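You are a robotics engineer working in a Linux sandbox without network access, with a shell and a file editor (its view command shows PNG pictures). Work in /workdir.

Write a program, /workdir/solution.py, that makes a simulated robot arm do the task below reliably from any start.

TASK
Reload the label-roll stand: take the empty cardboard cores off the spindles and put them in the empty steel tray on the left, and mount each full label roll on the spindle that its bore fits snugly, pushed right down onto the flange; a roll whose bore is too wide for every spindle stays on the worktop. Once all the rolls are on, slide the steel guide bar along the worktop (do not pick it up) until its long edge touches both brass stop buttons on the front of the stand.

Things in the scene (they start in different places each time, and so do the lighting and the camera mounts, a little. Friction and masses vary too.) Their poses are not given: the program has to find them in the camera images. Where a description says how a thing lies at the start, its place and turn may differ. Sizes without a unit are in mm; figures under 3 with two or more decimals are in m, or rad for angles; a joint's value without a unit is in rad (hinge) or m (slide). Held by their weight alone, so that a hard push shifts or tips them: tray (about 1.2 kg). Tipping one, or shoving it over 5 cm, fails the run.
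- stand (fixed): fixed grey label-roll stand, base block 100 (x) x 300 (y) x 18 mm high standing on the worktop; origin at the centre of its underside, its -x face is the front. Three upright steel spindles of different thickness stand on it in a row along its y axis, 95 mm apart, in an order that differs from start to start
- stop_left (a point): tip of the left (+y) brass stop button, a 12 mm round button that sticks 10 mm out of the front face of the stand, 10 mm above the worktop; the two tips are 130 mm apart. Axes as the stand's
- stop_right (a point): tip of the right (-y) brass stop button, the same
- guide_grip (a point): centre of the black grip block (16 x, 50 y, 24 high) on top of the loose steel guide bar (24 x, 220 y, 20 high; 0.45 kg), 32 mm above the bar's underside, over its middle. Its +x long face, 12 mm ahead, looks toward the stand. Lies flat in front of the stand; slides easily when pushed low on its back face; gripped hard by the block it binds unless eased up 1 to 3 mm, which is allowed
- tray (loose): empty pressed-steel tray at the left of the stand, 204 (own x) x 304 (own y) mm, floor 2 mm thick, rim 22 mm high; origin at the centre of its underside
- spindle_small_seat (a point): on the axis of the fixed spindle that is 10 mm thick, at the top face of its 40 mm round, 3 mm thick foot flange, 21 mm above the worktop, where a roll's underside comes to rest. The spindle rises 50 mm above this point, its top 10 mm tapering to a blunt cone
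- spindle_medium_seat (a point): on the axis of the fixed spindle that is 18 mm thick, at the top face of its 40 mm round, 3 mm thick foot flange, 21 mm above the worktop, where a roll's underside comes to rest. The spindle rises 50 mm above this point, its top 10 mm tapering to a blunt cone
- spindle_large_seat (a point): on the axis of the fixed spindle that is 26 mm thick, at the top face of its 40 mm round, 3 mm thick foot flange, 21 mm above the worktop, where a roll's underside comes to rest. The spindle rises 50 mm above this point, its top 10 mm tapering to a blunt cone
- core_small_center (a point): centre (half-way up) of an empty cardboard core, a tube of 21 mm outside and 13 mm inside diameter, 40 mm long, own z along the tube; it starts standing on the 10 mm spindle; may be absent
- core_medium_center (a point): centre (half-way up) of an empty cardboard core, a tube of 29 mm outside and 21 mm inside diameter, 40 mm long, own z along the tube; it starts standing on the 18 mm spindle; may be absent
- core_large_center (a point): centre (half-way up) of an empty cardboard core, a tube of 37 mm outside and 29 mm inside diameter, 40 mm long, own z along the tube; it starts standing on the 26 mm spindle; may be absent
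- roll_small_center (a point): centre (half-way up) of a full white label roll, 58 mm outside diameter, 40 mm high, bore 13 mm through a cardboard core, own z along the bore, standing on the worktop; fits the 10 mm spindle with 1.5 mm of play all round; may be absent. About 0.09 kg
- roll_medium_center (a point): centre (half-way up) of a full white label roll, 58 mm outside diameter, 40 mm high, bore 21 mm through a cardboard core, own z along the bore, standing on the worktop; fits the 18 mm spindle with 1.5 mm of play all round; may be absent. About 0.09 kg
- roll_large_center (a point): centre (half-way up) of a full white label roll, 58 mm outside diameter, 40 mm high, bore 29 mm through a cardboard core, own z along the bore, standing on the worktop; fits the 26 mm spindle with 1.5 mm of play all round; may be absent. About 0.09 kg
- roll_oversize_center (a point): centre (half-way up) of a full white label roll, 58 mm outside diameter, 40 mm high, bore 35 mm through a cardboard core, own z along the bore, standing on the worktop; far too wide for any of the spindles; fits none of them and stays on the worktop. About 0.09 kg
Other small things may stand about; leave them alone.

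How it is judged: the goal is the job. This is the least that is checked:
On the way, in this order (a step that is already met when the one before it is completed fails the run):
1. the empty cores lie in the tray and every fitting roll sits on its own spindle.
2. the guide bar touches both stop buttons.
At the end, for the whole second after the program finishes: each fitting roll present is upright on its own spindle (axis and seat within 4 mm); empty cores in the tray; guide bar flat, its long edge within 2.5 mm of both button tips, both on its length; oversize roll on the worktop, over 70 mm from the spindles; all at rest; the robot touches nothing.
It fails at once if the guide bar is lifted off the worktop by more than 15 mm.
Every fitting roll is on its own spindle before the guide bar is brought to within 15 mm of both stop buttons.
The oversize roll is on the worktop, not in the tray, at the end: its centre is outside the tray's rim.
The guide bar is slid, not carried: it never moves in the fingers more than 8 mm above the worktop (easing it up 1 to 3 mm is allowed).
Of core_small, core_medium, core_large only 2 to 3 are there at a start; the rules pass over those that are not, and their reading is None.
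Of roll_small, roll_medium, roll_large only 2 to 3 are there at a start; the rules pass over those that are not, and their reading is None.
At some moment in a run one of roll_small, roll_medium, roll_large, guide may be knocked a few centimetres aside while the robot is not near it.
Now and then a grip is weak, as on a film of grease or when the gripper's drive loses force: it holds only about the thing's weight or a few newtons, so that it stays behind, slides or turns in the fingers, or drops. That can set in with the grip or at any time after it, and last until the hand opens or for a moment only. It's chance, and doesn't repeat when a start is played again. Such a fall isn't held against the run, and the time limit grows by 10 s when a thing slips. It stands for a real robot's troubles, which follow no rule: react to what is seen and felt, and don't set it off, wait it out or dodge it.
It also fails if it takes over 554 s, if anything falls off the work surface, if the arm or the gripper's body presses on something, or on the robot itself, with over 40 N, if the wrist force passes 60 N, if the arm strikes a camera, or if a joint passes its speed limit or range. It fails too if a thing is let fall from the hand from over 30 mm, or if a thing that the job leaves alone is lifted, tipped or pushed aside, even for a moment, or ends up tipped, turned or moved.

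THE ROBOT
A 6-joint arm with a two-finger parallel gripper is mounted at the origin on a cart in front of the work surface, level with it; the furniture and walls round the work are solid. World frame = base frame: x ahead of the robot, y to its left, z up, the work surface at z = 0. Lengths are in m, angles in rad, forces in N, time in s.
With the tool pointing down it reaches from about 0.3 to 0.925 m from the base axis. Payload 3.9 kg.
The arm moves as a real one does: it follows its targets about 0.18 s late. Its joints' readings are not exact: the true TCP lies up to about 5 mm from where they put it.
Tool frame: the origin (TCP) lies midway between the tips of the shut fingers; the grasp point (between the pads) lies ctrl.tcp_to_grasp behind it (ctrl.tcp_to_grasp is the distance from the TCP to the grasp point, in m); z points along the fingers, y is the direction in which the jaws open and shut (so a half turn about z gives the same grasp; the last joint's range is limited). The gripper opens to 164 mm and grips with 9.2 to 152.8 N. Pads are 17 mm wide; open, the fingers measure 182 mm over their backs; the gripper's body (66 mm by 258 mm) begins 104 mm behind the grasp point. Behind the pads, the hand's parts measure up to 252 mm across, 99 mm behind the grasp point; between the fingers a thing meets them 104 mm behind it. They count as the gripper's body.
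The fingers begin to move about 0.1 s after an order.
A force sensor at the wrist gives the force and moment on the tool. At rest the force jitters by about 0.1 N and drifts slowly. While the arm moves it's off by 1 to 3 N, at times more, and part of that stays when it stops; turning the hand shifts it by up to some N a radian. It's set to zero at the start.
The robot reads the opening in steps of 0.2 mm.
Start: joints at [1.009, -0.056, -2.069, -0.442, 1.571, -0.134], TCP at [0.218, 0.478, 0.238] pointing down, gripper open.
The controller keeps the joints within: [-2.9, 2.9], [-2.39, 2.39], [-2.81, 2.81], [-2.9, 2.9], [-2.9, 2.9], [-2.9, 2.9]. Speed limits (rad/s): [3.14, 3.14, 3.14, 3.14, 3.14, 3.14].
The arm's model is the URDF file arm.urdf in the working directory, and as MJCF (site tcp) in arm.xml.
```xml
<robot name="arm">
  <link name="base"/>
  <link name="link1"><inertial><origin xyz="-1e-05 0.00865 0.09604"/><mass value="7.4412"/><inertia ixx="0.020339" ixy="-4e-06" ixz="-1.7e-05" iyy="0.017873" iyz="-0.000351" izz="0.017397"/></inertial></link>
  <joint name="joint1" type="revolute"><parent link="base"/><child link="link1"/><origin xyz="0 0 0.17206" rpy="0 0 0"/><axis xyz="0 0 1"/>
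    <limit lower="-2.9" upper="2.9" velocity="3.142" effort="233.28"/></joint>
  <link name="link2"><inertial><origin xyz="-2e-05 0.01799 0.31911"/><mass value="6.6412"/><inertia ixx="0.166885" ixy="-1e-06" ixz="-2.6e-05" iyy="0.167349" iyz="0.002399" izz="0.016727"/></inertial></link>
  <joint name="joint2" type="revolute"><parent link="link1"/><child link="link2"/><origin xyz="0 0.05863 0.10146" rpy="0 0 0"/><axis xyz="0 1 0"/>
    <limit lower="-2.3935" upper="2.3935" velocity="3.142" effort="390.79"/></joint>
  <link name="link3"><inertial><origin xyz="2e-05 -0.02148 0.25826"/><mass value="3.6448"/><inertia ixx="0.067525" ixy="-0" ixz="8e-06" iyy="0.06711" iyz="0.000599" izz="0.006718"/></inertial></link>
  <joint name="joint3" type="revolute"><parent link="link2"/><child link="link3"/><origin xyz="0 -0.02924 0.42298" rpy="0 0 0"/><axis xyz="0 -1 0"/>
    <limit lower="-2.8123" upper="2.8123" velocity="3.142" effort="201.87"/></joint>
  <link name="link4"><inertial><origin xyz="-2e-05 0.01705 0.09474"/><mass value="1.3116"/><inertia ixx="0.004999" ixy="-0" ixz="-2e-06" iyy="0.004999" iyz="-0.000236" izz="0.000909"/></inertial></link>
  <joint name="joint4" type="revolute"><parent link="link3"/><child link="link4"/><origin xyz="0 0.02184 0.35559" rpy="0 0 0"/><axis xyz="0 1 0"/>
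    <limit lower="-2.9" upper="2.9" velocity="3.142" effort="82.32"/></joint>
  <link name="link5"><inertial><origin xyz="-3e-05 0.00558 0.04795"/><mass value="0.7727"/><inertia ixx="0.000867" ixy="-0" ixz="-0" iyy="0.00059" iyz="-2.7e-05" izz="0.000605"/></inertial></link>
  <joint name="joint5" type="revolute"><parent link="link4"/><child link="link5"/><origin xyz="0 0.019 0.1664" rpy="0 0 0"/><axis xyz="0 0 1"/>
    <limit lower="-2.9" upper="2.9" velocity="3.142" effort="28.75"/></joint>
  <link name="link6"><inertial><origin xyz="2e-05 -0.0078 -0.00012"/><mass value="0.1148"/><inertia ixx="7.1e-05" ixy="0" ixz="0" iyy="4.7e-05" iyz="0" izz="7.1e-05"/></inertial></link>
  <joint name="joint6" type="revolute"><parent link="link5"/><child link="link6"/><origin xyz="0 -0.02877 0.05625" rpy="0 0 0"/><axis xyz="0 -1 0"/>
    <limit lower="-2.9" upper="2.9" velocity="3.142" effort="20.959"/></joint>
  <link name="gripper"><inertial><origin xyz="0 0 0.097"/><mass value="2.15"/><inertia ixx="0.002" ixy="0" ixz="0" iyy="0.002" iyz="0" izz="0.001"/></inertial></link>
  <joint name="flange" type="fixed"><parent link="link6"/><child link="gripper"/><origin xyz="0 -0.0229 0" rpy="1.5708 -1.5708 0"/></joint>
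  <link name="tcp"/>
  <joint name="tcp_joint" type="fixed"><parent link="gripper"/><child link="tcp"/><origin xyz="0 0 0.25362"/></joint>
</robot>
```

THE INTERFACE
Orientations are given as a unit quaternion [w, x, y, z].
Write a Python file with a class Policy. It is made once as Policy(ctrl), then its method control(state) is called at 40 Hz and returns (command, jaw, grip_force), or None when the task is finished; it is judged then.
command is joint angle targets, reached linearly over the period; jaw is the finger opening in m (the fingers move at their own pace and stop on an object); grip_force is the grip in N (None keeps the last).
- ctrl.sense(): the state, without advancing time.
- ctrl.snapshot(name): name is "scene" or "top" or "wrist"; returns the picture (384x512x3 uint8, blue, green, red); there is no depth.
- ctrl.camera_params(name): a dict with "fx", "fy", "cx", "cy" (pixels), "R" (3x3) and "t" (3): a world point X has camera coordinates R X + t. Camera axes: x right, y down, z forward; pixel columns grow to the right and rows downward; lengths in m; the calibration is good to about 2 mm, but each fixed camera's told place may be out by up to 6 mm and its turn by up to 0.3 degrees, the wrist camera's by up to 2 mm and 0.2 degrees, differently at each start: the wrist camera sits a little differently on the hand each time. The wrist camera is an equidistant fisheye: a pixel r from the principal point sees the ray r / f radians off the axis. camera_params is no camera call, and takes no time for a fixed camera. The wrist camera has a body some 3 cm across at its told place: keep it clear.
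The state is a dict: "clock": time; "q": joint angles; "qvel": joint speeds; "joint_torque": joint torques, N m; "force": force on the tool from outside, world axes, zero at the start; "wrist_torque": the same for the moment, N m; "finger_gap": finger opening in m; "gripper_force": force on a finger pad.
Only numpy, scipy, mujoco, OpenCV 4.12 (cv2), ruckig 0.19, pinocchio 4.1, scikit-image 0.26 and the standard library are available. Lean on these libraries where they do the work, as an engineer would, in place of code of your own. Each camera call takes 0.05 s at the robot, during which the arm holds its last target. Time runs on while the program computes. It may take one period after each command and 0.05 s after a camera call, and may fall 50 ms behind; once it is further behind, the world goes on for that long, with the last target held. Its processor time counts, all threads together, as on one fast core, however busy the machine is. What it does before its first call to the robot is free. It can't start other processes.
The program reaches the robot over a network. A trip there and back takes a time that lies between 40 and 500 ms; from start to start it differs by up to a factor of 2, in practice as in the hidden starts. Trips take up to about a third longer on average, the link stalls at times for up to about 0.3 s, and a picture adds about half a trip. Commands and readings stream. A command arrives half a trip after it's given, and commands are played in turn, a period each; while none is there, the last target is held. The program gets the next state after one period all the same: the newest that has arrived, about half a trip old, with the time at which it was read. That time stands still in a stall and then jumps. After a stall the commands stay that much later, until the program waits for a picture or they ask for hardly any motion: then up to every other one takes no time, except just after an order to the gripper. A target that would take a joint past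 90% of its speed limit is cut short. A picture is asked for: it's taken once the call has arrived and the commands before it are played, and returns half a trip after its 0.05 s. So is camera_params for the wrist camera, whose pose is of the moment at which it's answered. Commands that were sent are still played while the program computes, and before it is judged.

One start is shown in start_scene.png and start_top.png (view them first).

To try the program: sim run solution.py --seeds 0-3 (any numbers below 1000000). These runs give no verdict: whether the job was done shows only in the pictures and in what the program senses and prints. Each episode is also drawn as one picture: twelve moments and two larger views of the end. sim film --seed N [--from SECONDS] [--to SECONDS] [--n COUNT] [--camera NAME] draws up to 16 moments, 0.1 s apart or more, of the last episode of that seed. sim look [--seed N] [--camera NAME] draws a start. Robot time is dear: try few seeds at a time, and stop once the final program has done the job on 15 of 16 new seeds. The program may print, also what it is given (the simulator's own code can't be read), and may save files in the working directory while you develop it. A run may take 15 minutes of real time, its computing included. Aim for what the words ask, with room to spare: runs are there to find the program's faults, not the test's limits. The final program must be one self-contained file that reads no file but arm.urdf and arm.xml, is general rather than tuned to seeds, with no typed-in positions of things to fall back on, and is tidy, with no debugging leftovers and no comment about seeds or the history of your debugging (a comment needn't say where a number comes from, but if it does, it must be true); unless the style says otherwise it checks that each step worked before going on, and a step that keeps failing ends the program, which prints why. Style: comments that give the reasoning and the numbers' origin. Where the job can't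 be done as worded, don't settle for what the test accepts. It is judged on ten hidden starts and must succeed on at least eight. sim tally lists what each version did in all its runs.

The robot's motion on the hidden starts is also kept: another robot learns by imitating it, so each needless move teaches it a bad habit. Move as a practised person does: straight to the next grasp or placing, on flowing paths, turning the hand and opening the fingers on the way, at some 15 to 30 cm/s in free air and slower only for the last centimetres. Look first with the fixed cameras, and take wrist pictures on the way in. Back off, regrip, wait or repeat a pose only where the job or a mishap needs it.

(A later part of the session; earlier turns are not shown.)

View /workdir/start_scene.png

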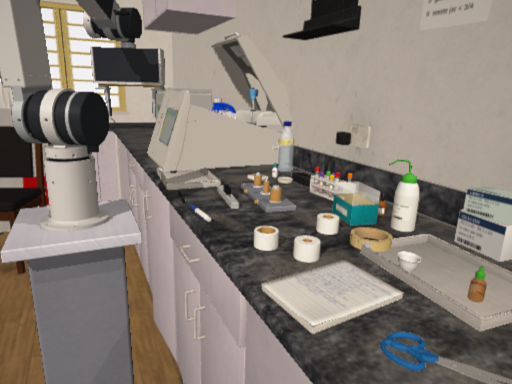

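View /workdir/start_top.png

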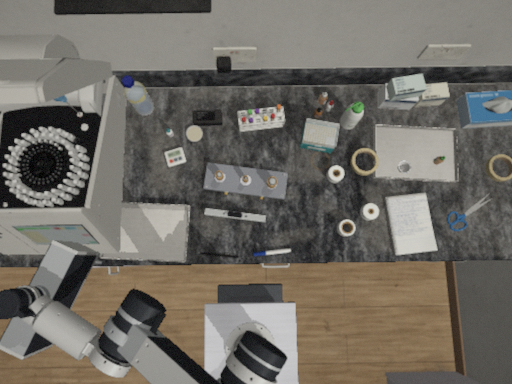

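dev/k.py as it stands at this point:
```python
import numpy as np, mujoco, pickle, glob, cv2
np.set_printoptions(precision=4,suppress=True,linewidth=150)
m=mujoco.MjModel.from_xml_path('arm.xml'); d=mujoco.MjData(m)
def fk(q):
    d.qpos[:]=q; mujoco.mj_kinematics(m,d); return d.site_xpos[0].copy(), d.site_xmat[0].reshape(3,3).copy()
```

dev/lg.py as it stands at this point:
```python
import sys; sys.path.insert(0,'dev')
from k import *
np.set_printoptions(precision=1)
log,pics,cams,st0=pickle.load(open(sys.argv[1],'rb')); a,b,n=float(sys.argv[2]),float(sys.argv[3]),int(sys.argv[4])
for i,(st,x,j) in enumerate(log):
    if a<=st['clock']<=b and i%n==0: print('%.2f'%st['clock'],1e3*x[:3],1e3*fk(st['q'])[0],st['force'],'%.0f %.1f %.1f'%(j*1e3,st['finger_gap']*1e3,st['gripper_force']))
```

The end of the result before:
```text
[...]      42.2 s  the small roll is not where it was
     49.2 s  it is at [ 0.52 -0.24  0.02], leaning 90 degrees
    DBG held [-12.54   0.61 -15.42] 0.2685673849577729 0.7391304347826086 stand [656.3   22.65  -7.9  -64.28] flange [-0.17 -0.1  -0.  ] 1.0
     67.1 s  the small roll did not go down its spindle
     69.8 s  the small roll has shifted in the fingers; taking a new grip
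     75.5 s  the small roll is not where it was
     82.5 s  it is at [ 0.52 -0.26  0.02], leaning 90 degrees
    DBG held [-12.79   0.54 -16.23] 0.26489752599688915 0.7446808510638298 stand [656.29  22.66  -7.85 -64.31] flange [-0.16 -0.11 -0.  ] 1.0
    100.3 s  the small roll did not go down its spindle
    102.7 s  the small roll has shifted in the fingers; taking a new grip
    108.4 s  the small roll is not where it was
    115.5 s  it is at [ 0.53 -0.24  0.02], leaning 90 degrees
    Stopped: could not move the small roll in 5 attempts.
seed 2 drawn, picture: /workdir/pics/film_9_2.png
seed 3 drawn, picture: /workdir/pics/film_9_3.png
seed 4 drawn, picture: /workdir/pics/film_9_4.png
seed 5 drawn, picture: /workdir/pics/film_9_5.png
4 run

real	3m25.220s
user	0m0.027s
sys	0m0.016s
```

```bash
cd /workdir; cat > dev/pp.py <<'E'
import sys; sys.path.insert(0,'dev')
from k import *
log,pics,cams,st0=pickle.load(open(sys.argv[1],'rb')); a,b=float(sys.argv[2]),float(sys.argv[3]); z=len(sys.argv)>4
T=[]
for i,(n,im,st,_) in enumerate(pics):
    if a<=st['clock']<=b:
        im=cv2.resize(im[135:270,170:350],(512,384),interpolation=cv2.INTER_CUBIC) if z else im.copy(); cv2.putText(im,'%d: %.1f'%(i,st['clock']),(5,375),0,.7,(0,0,255),2);T.append(im)
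while len(T)%4: T.append(T[0]*0)
cv2.imwrite('a.png',np.vstack([np.hstack(T[i:i+4]) for i in range(0,len(T),4)]))
E
python3 dev/pp.py data/run_526770.pkl 20 106 z;  python3 dev/lg.py data/run_526770.pkl 83.5 88 4
```

View /workdir/a.png

View /workdir/pics/film_9_4.png

```text
83.54 [ 565.9 -189.6   92.2] [ 499.1 -339.5   67.5] [0.1 2.8 0.3] 46 56.5 11.9
83.63 [ 577.1 -164.3   92.1] [ 500.4 -336.8   79.3] [-0.6  2.2  0.2] 46 56.5 11.9
83.73 [ 586.8 -142.3   92. ] [ 503.9 -329.    87.2] [-0.2  2.8  0.2] 46 56.5 11.9
83.82 [ 594.  -126.2   91.9] [ 509.6 -318.5   90.8] [-0.4  3.4 -0. ] 46 56.5 11.9
83.83 [ 598.3 -116.5   91.9] [ 511.  -315.8   91.3] [-0.5  2.8 -0.5] 46 56.5 11.9
83.93 [ 599.9 -112.8   91.8] [ 519.7 -296.5   92.4] [-0.1  3.5 -1.3] 46 56.5 11.9
84.03 [ 600.1 -112.3   91.8] [ 529.8 -273.3   92.5] [-0.5  4.9 -0.1] 46 56.5 11.9
84.18 [ 600.1 -112.3   91.8] [ 546.1 -235.9   92.3] [ 0.2  3.4 -1.4] 46 56.5 11.9
84.28 [ 600.1 -112.3   91.8] [ 556.9 -210.3   92.3] [ 0.2  4.1 -1.4] 46 56.5 11.9
84.38 [ 600.1 -112.3   91.8] [ 568.2 -185.    92.4] [ 0.4  3.5 -1.4] 46 56.5 11.9
85.51 [ 600.2 -112.3   91.8] [ 600.1 -112.4   91.8] [ 0.3  4.1 -1.2] 46 56.5 11.9
85.61 [ 602.3 -112.7   91.8] [ 600.1 -112.3   91.8] [ 0.4  4.3 -1.1] 46 56.5 11.9
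85.71 [ 609.8 -113.8   91.8] [ 600.1 -112.3   91.8] [ 0.4  4.3 -1.1] 46 56.5 11.9
85.79 [ 621.1 -115.5   91.8] [ 600.1 -112.3   91.8] [ 0.3  4.2 -1.2] 46 56.5 11.9
85.79 [ 632.2 -117.1   91.8] [ 600.1 -112.3   91.8] [ 0.3  4.2 -1.2] 46 56.5 11.9
85.88 [ 639.4 -118.2   91.8] [ 600.1 -112.3   91.8] [ 0.3  4.2 -1.1] 46 56.5 11.9
85.98 [ 641.4 -118.5   89.7] [ 600.1 -112.3   91.8] [ 0.3  4.3 -1.2] 46 56.5 11.9
86.20 [ 641.4 -118.5   84.9] [ 600.1 -112.3   91.8] [ 0.2  4.3 -1.2] 46 56.5 11.9
86.27 [ 641.4 -118.5   79.9] [ 600.4 -112.4   91.8] [-0.3  4.  -1.3] 46 56.5 11.9
86.37 [ 641.4 -118.5   74.9] [ 602.6 -112.7   91.8] [-0.5  4.6 -1. ] 46 56.5 11.9
86.46 [ 641.4 -118.5   69.9] [ 608.  -113.5   91.8] [-1.4  4.  -0.7] 46 56.5 11.9
86.46 [ 641.4 -118.5   65.2] [ 608.  -113.5   91.8] [-1.4  4.  -0.7] 46 56.5 11.9
86.53 [ 641.4 -118.5   60.4] [ 614.7 -114.5   91.9] [ 0.3  4.6 -0.8] 46 56.5 11.9
86.63 [ 641.4 -118.5   52.6] [ 624.8 -116.1   91.9] [ 0.6  4.  -1.5] 46 56.5 11.9
86.89 [ 641.4 -118.5   43.7] [ 639.4 -118.2   88.7] [ 0.4  3.9 -1. ] 46 56.5 11.9
86.99 [ 641.4 -118.5   36.1] [ 640.7 -118.4   84.9] [-0.1  3.9 -0.7] 46 56.5 11.9
87.09 [ 641.4 -118.5   31.9] [ 642.1 -118.7   81.1] [ 0.3  4.1 -0.8] 46 56.5 11.9
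87.16 [ 641.4 -118.5   28.7] [ 642.  -118.7   77.7] [-0.5  3.8 -1.3] 46 56.5 11.9
87.26 [ 641.4 -118.5   26.3] [ 641.8 -118.6   72.5] [ 0.5  4.6 -0.3] 46 56.5 11.9
87.33 [ 641.4 -118.5   25.9] [ 641.7 -118.6   68.7] [ 0.2  4.  -1. ] 46 56.5 11.9
87.40 [ 641.4 -118.5   26. ] [ 642.9 -118.7   67. ] [-5.9  8.6 20.6] 46 56.5 11.9
87.50 [ 641.4 -118.5   28.1] [ 645.  -119.    63.6] [-2.7  8.6 24.4] 46 56.5 12.0
87.70 [ 641.4 -118.5   36. ] [ 646.1 -119.3   49.2] [ 1.2  6.5 23.4] 46 56.4 11.9
87.78 [ 641.4 -118.5   50.8] [ 646.1 -119.3   44. ] [ 1.6  6.2 23.7] 46 56.2 12.0
87.83 [ 641.4 -118.5   70.2] [ 646.  -119.3   41.2] [ 1.3  5.4 23.8] 46 56.1 12.0
87.93 [ 641.4 -118.5   90.3] [ 646.2 -119.3   38.1] [ 0.5  5.7 25.9] 46 55.8 12.0
```

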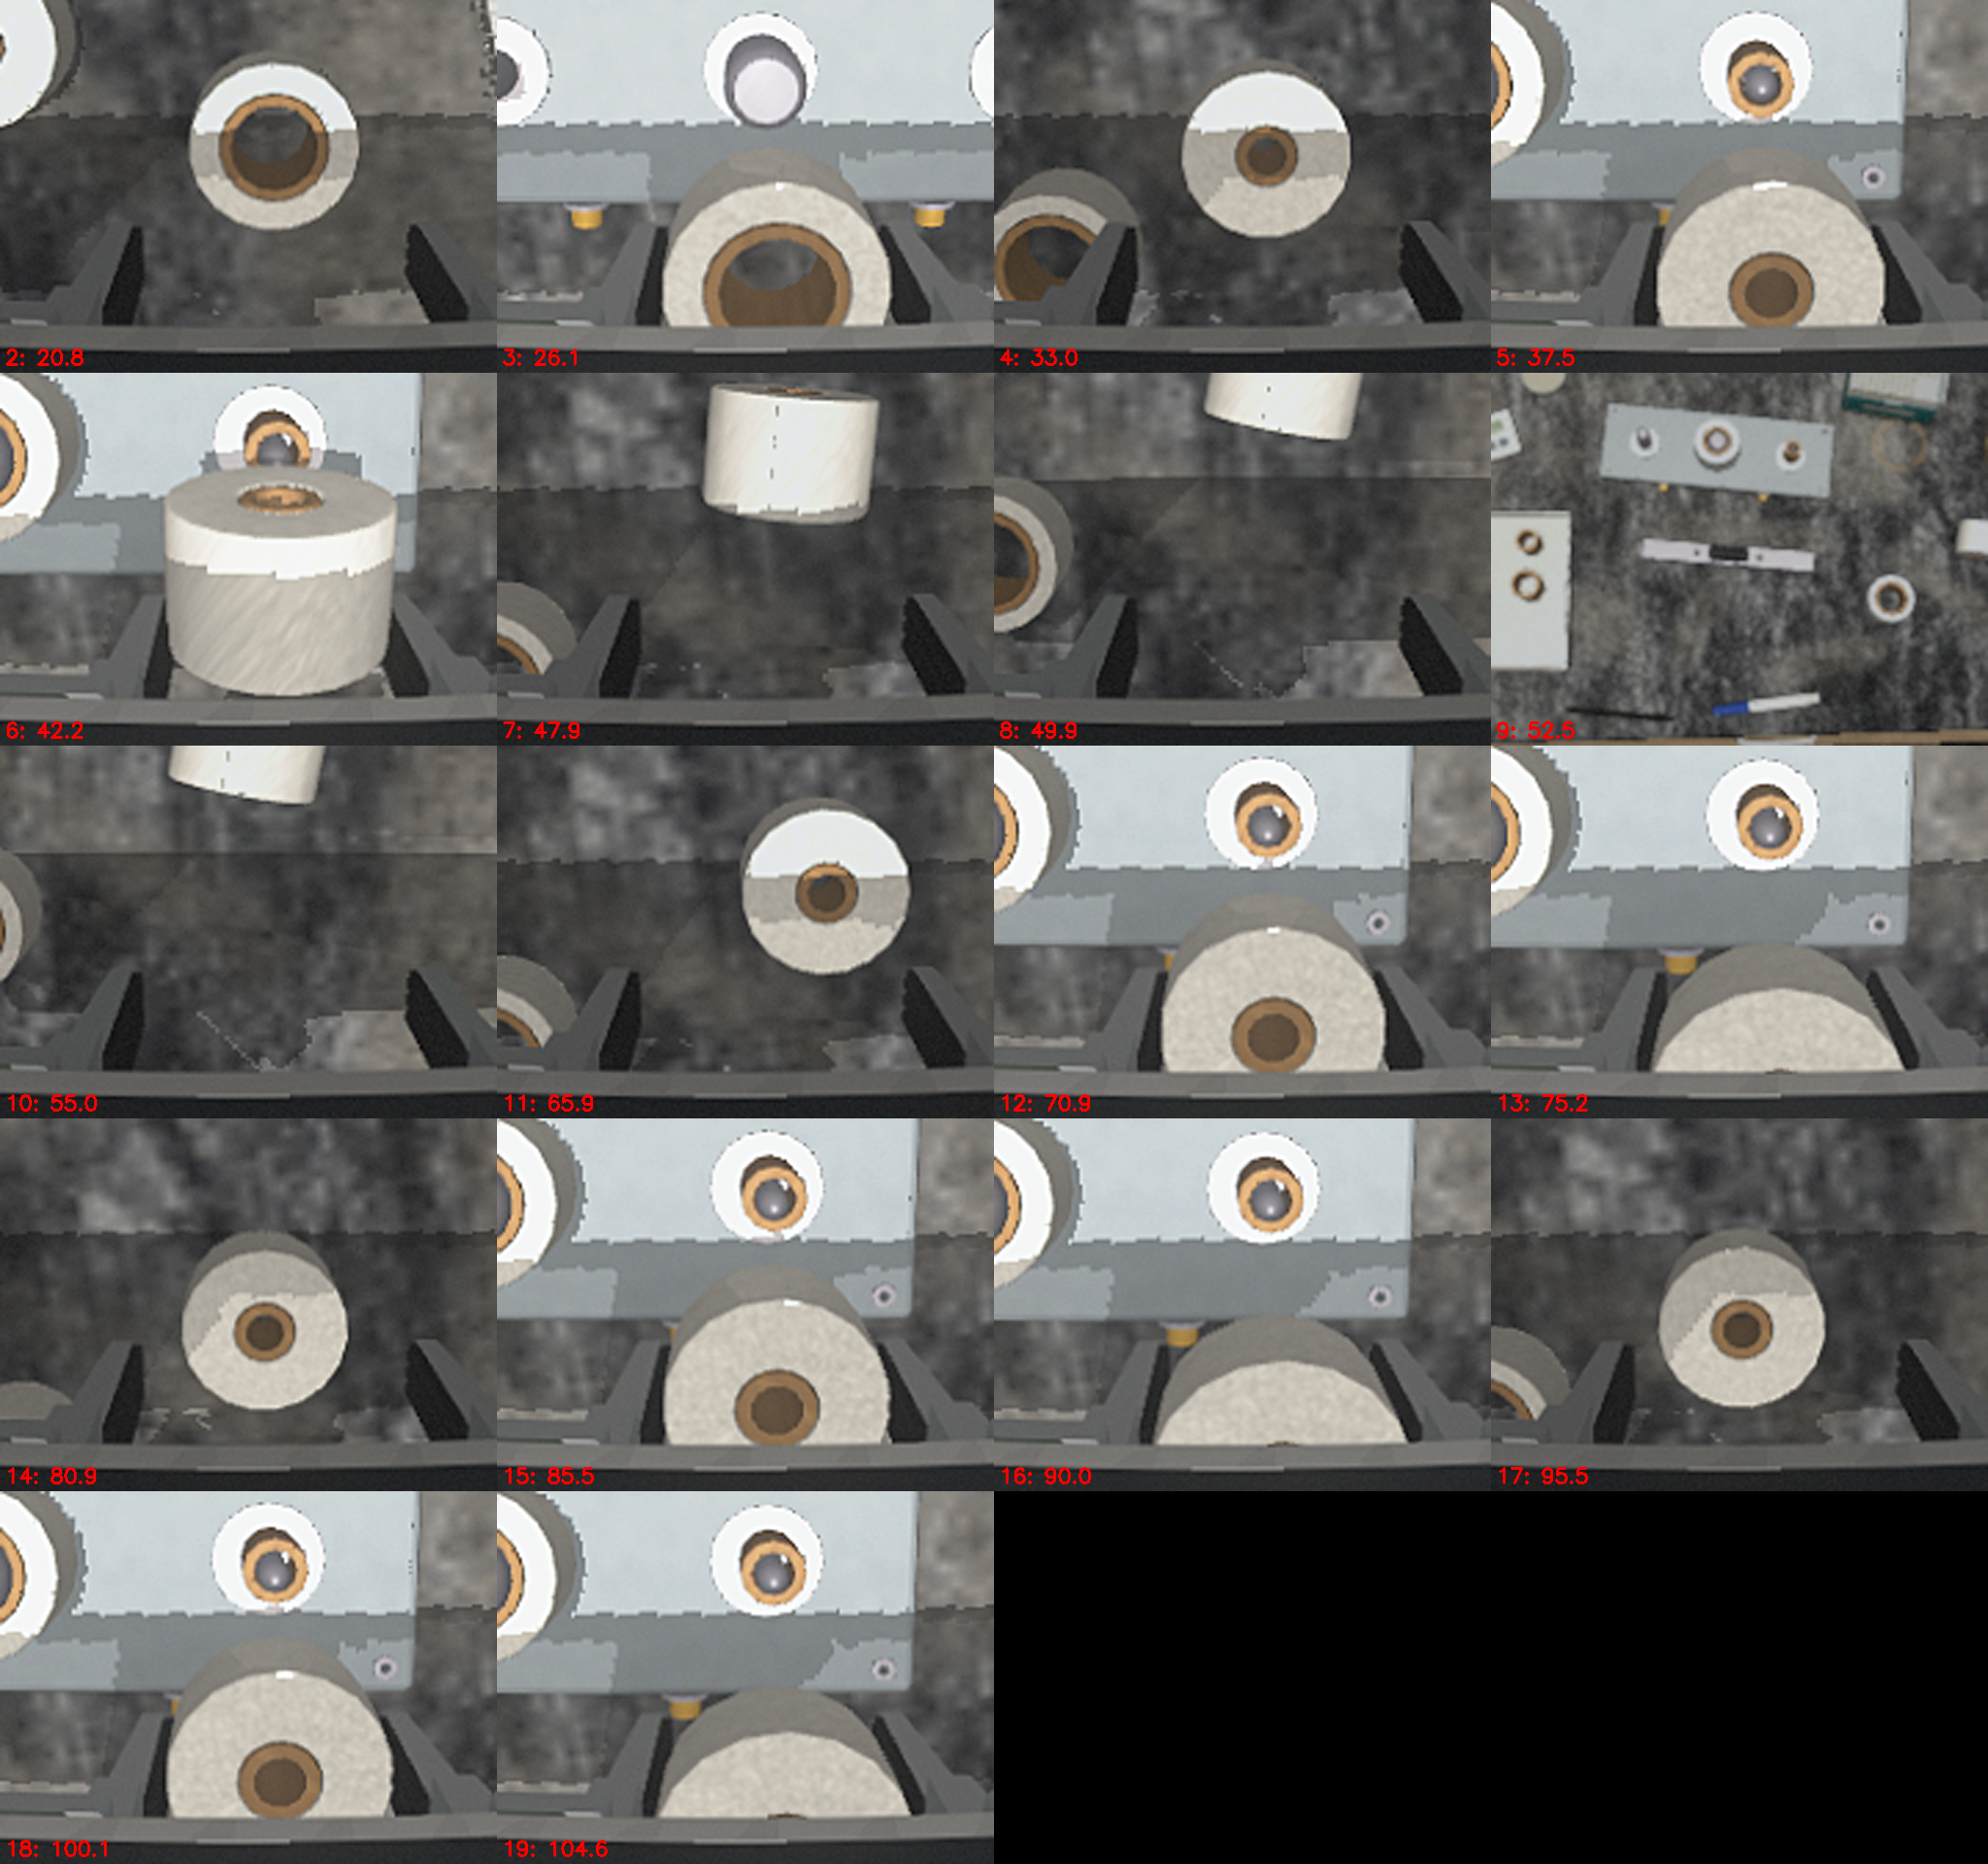

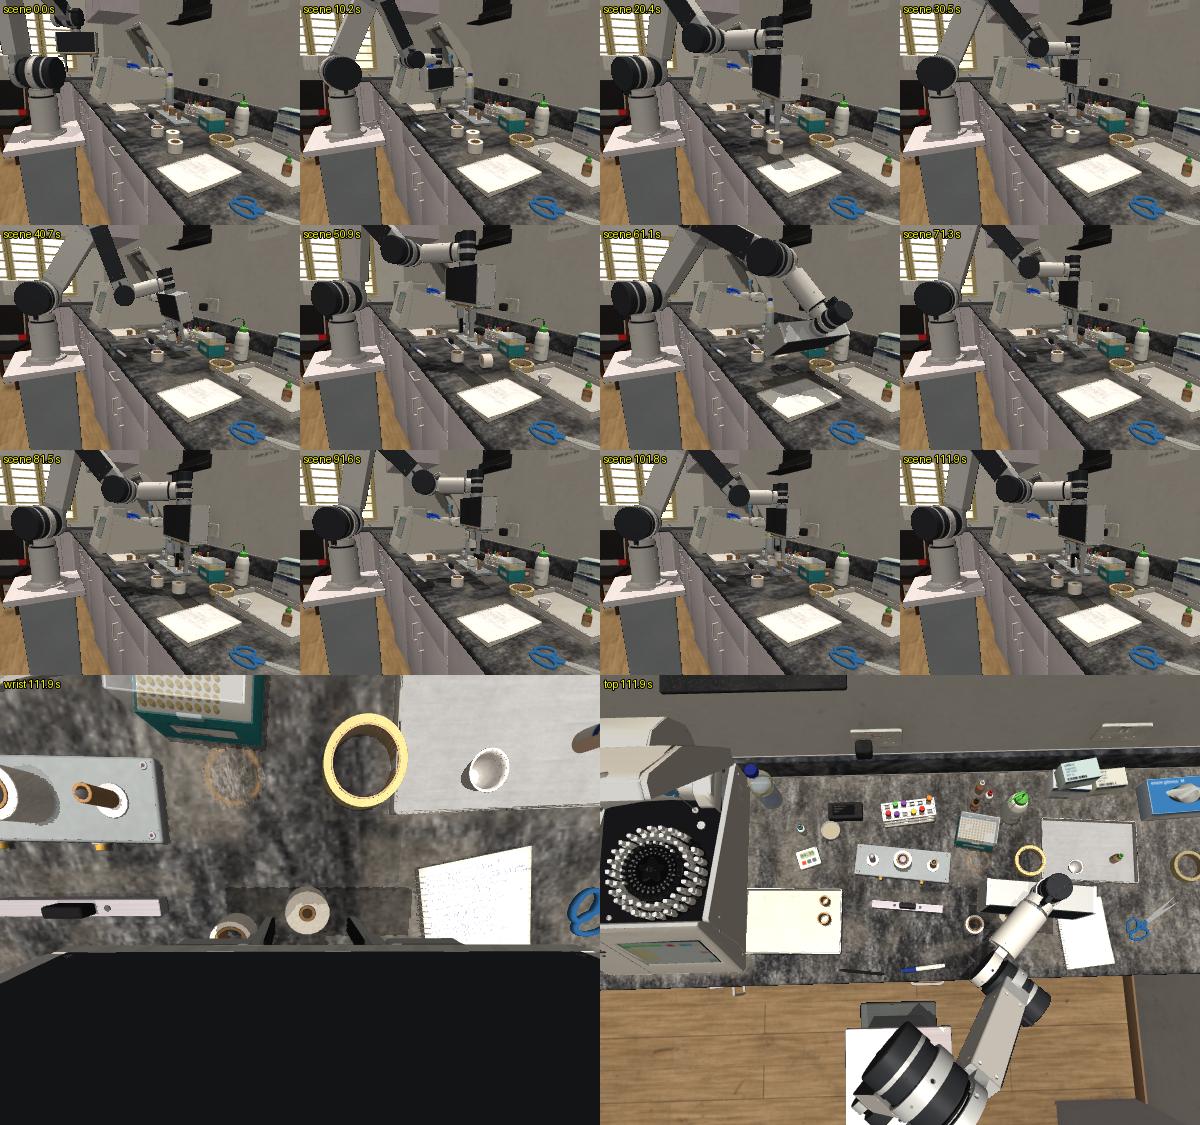

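```bash
cd /workdir; cat > dev/off.py <<'E'
import sys,time,re; sys.path.insert(0,'dev')
from k import *
import full; from full import *
def load(f):
    log,pics,cams,st0=pickle.load(open(f,'rb'))
    class C:
        def sense(s): return st0
        def camera_params(s,n): return cams[n]
        def snapshot(s,n): return pics[0][1]
    p=Policy(C()); p.survey(); r=p.robot
    def view(i):
        r.state=pics[i][2]; return r.view_of(pics[i][1])
    r.centre_camera(view(1))
    return p,r,view,pics,log
import os
runs=sorted(glob.glob('data/run_*.pkl'),key=os.path.getmtime)
E
cat > dev/t4.py <<'E'
from off import *
T=[]
for f in runs:
    p,r,view,pics,log=load(f); v=view(1)
    g,_=match_outline(v,STAND_TOP,0.,p.stand[:2],(.025,.025),p.stand[3]+np.arange(-2,3)*.015,.002); st=measure_stand(v,g)
    blobs=cardboard_blobs(v,100)
    print(f,[[round(max(overlap(v,b,cylinder(seat(st,i),CORE_OD[s]/2)) for b in blobs),2) for s in FITTING] for i in range(3)])
    im=v.image.copy(); m=im.copy(); m[v.cardboard]=(0,0,255); m[v.clear==0]//=2
    T.append(cv2.resize(np.hstack([im[140:250,200:490],m[140:250,200:490]]),None,fx=3,fy=3,interpolation=cv2.INTER_NEAREST))
cv2.imwrite('a.png',np.vstack(T))
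E
PYTHONPATH=dev python3 dev/t4.py
```

View /workdir/a.png

```text
Traceback (most recent call last):
  File "/workdir/dev/t4.py", line 1, in <module>
    from off import *
  File "/workdir/dev/off.py", line 2, in <module>
    from k import *
  File "/workdir/dev/k.py", line 1, in <module>
    import numpy as np, mujoco, pickle, glob, cv2
ModuleNotFoundError: No module named 'cv2'
```

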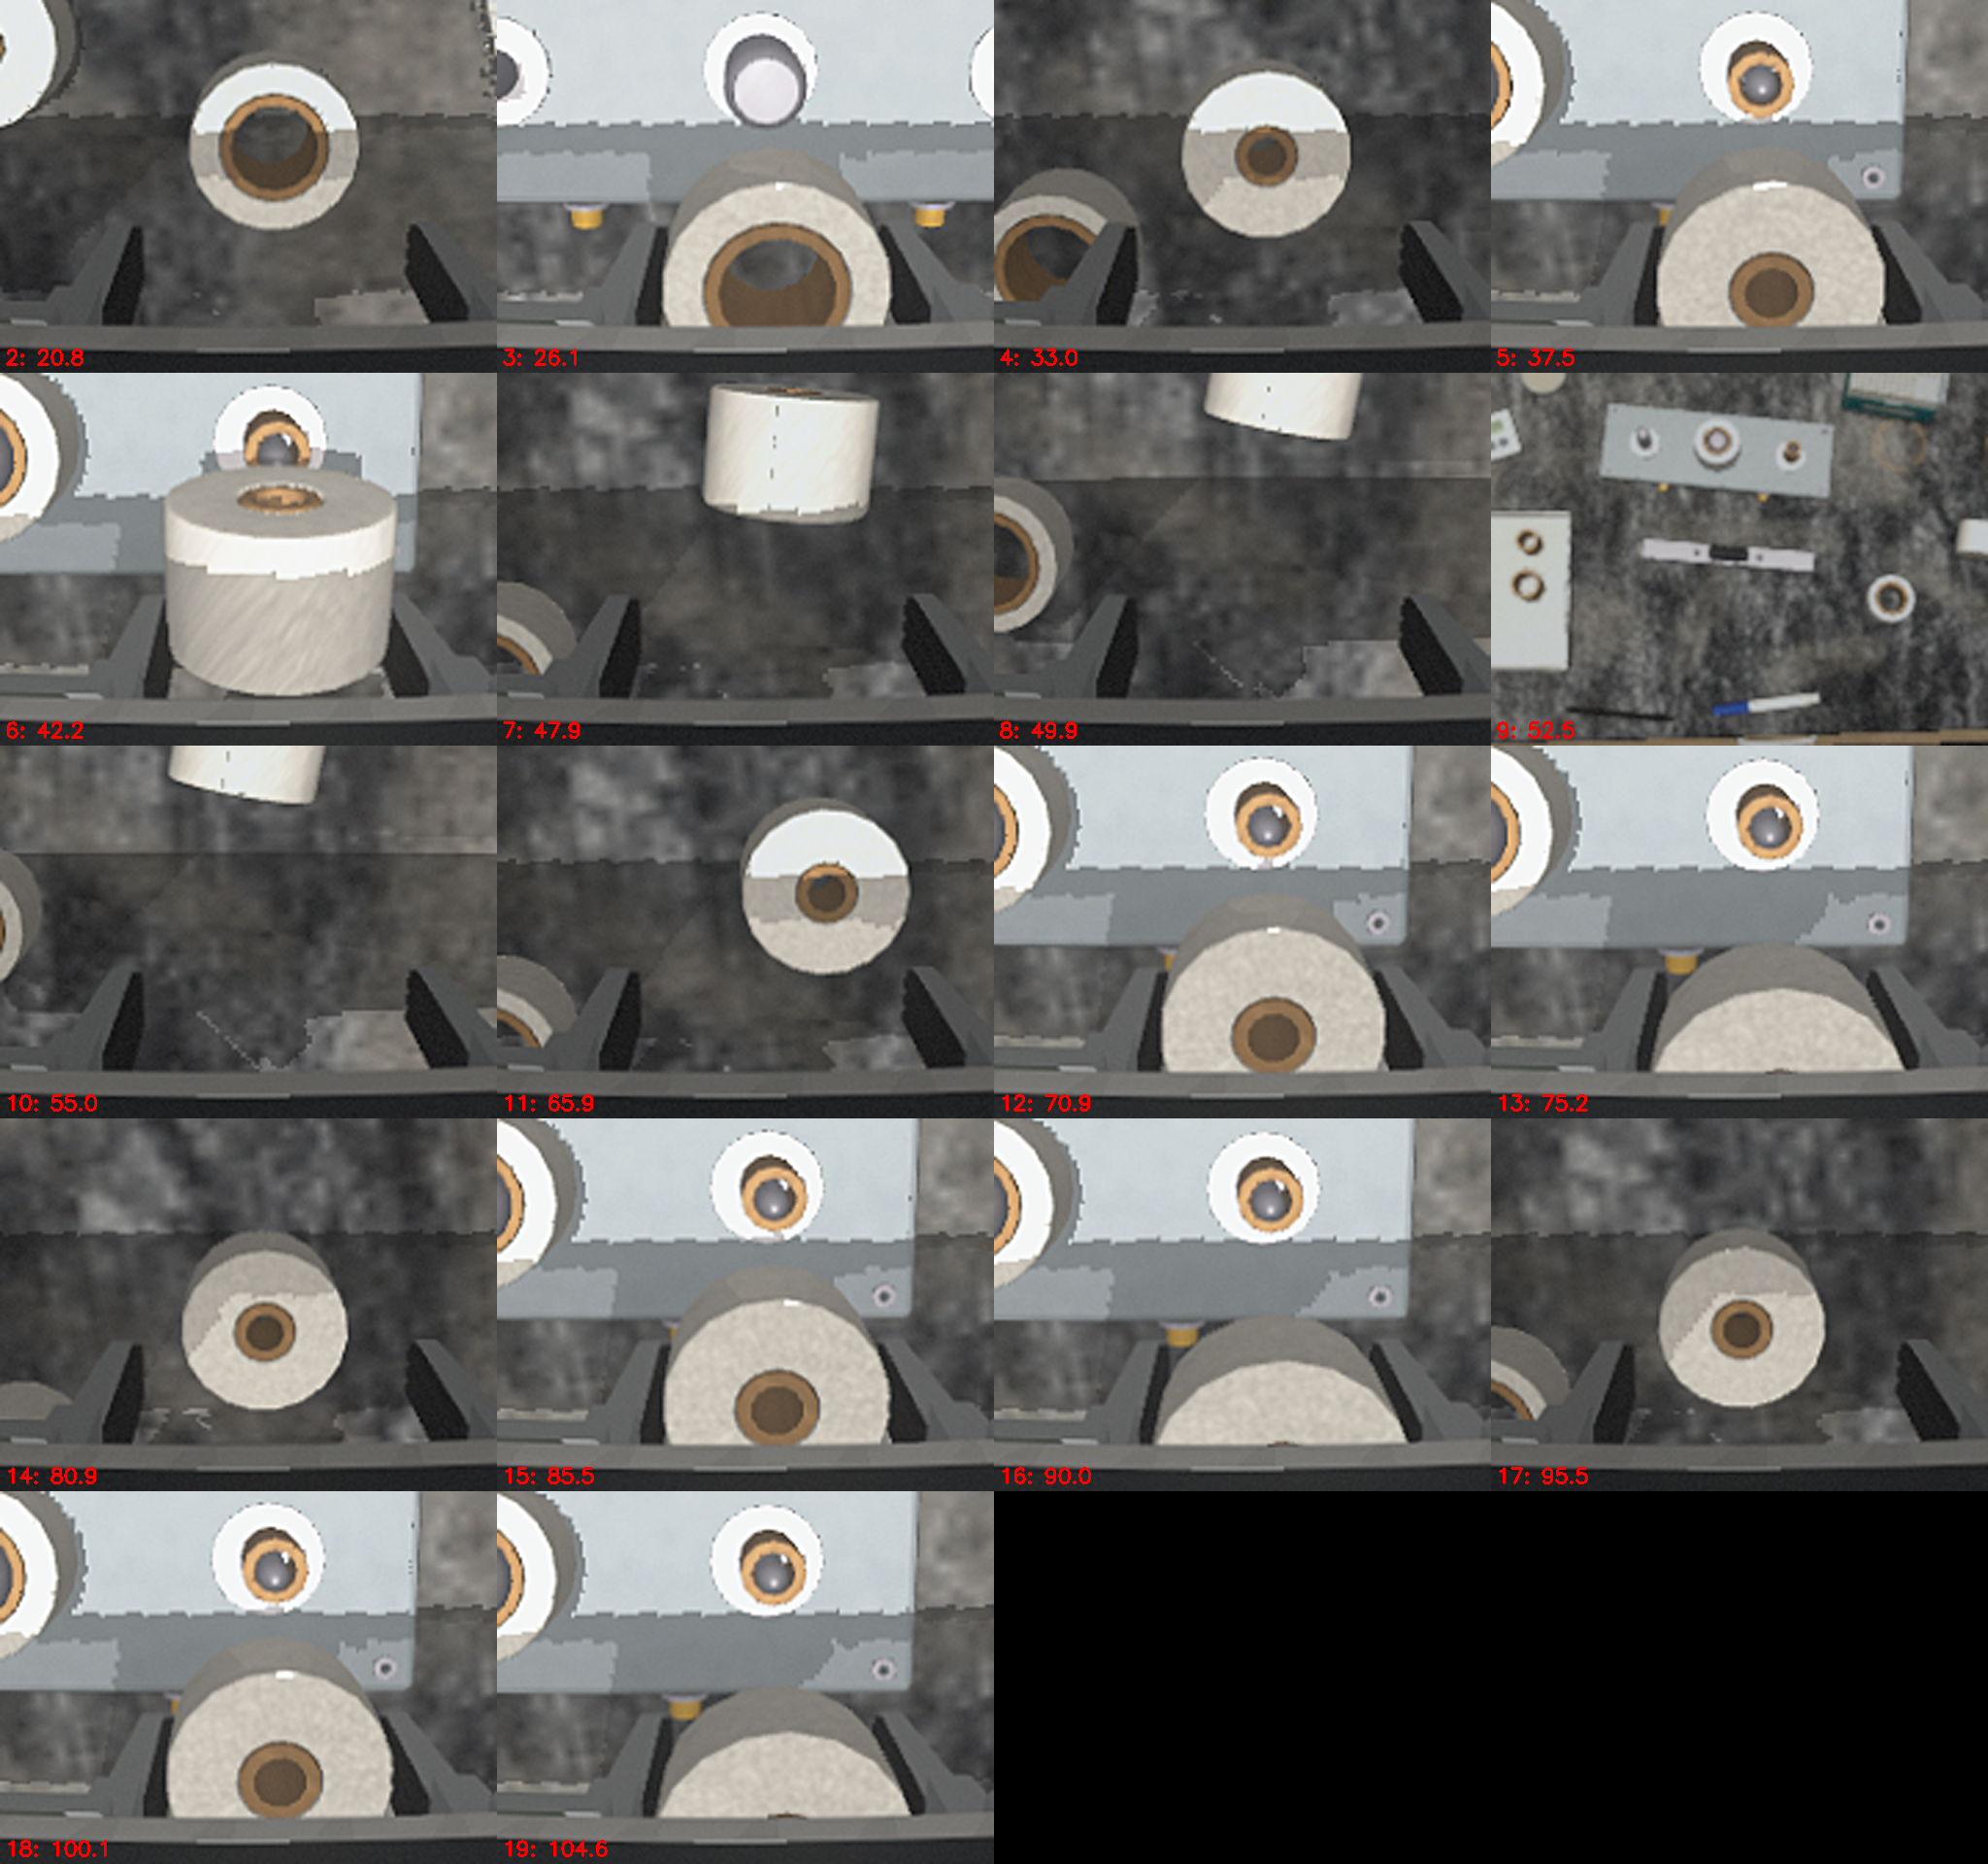

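```bash
cd /workdir; rm a.png; python3 dev/t4.py
```

View /workdir/a.png

```text
data/run_249044698.pkl [[0.64, 0.9, 0.59], [0.42, 0.72, 0.91], [0.66, 0.42, 0.29]]
data/run_505081.pkl [[0.81, 0.47, 0.31], [0.0, 0.0, 0.0], [0.46, 0.75, 0.91]]
data/run_507910.pkl [[0.73, 0.8, 0.52], [0.85, 0.5, 0.33], [0.47, 0.75, 0.91]]
data/run_513458.pkl [[0.41, 0.71, 0.92], [0.87, 0.51, 0.33], [0.75, 0.82, 0.56]]
data/run_526770.pkl [[0.68, 0.79, 0.52], [0.49, 0.72, 0.78], [0.41, 0.25, 0.17]]
```

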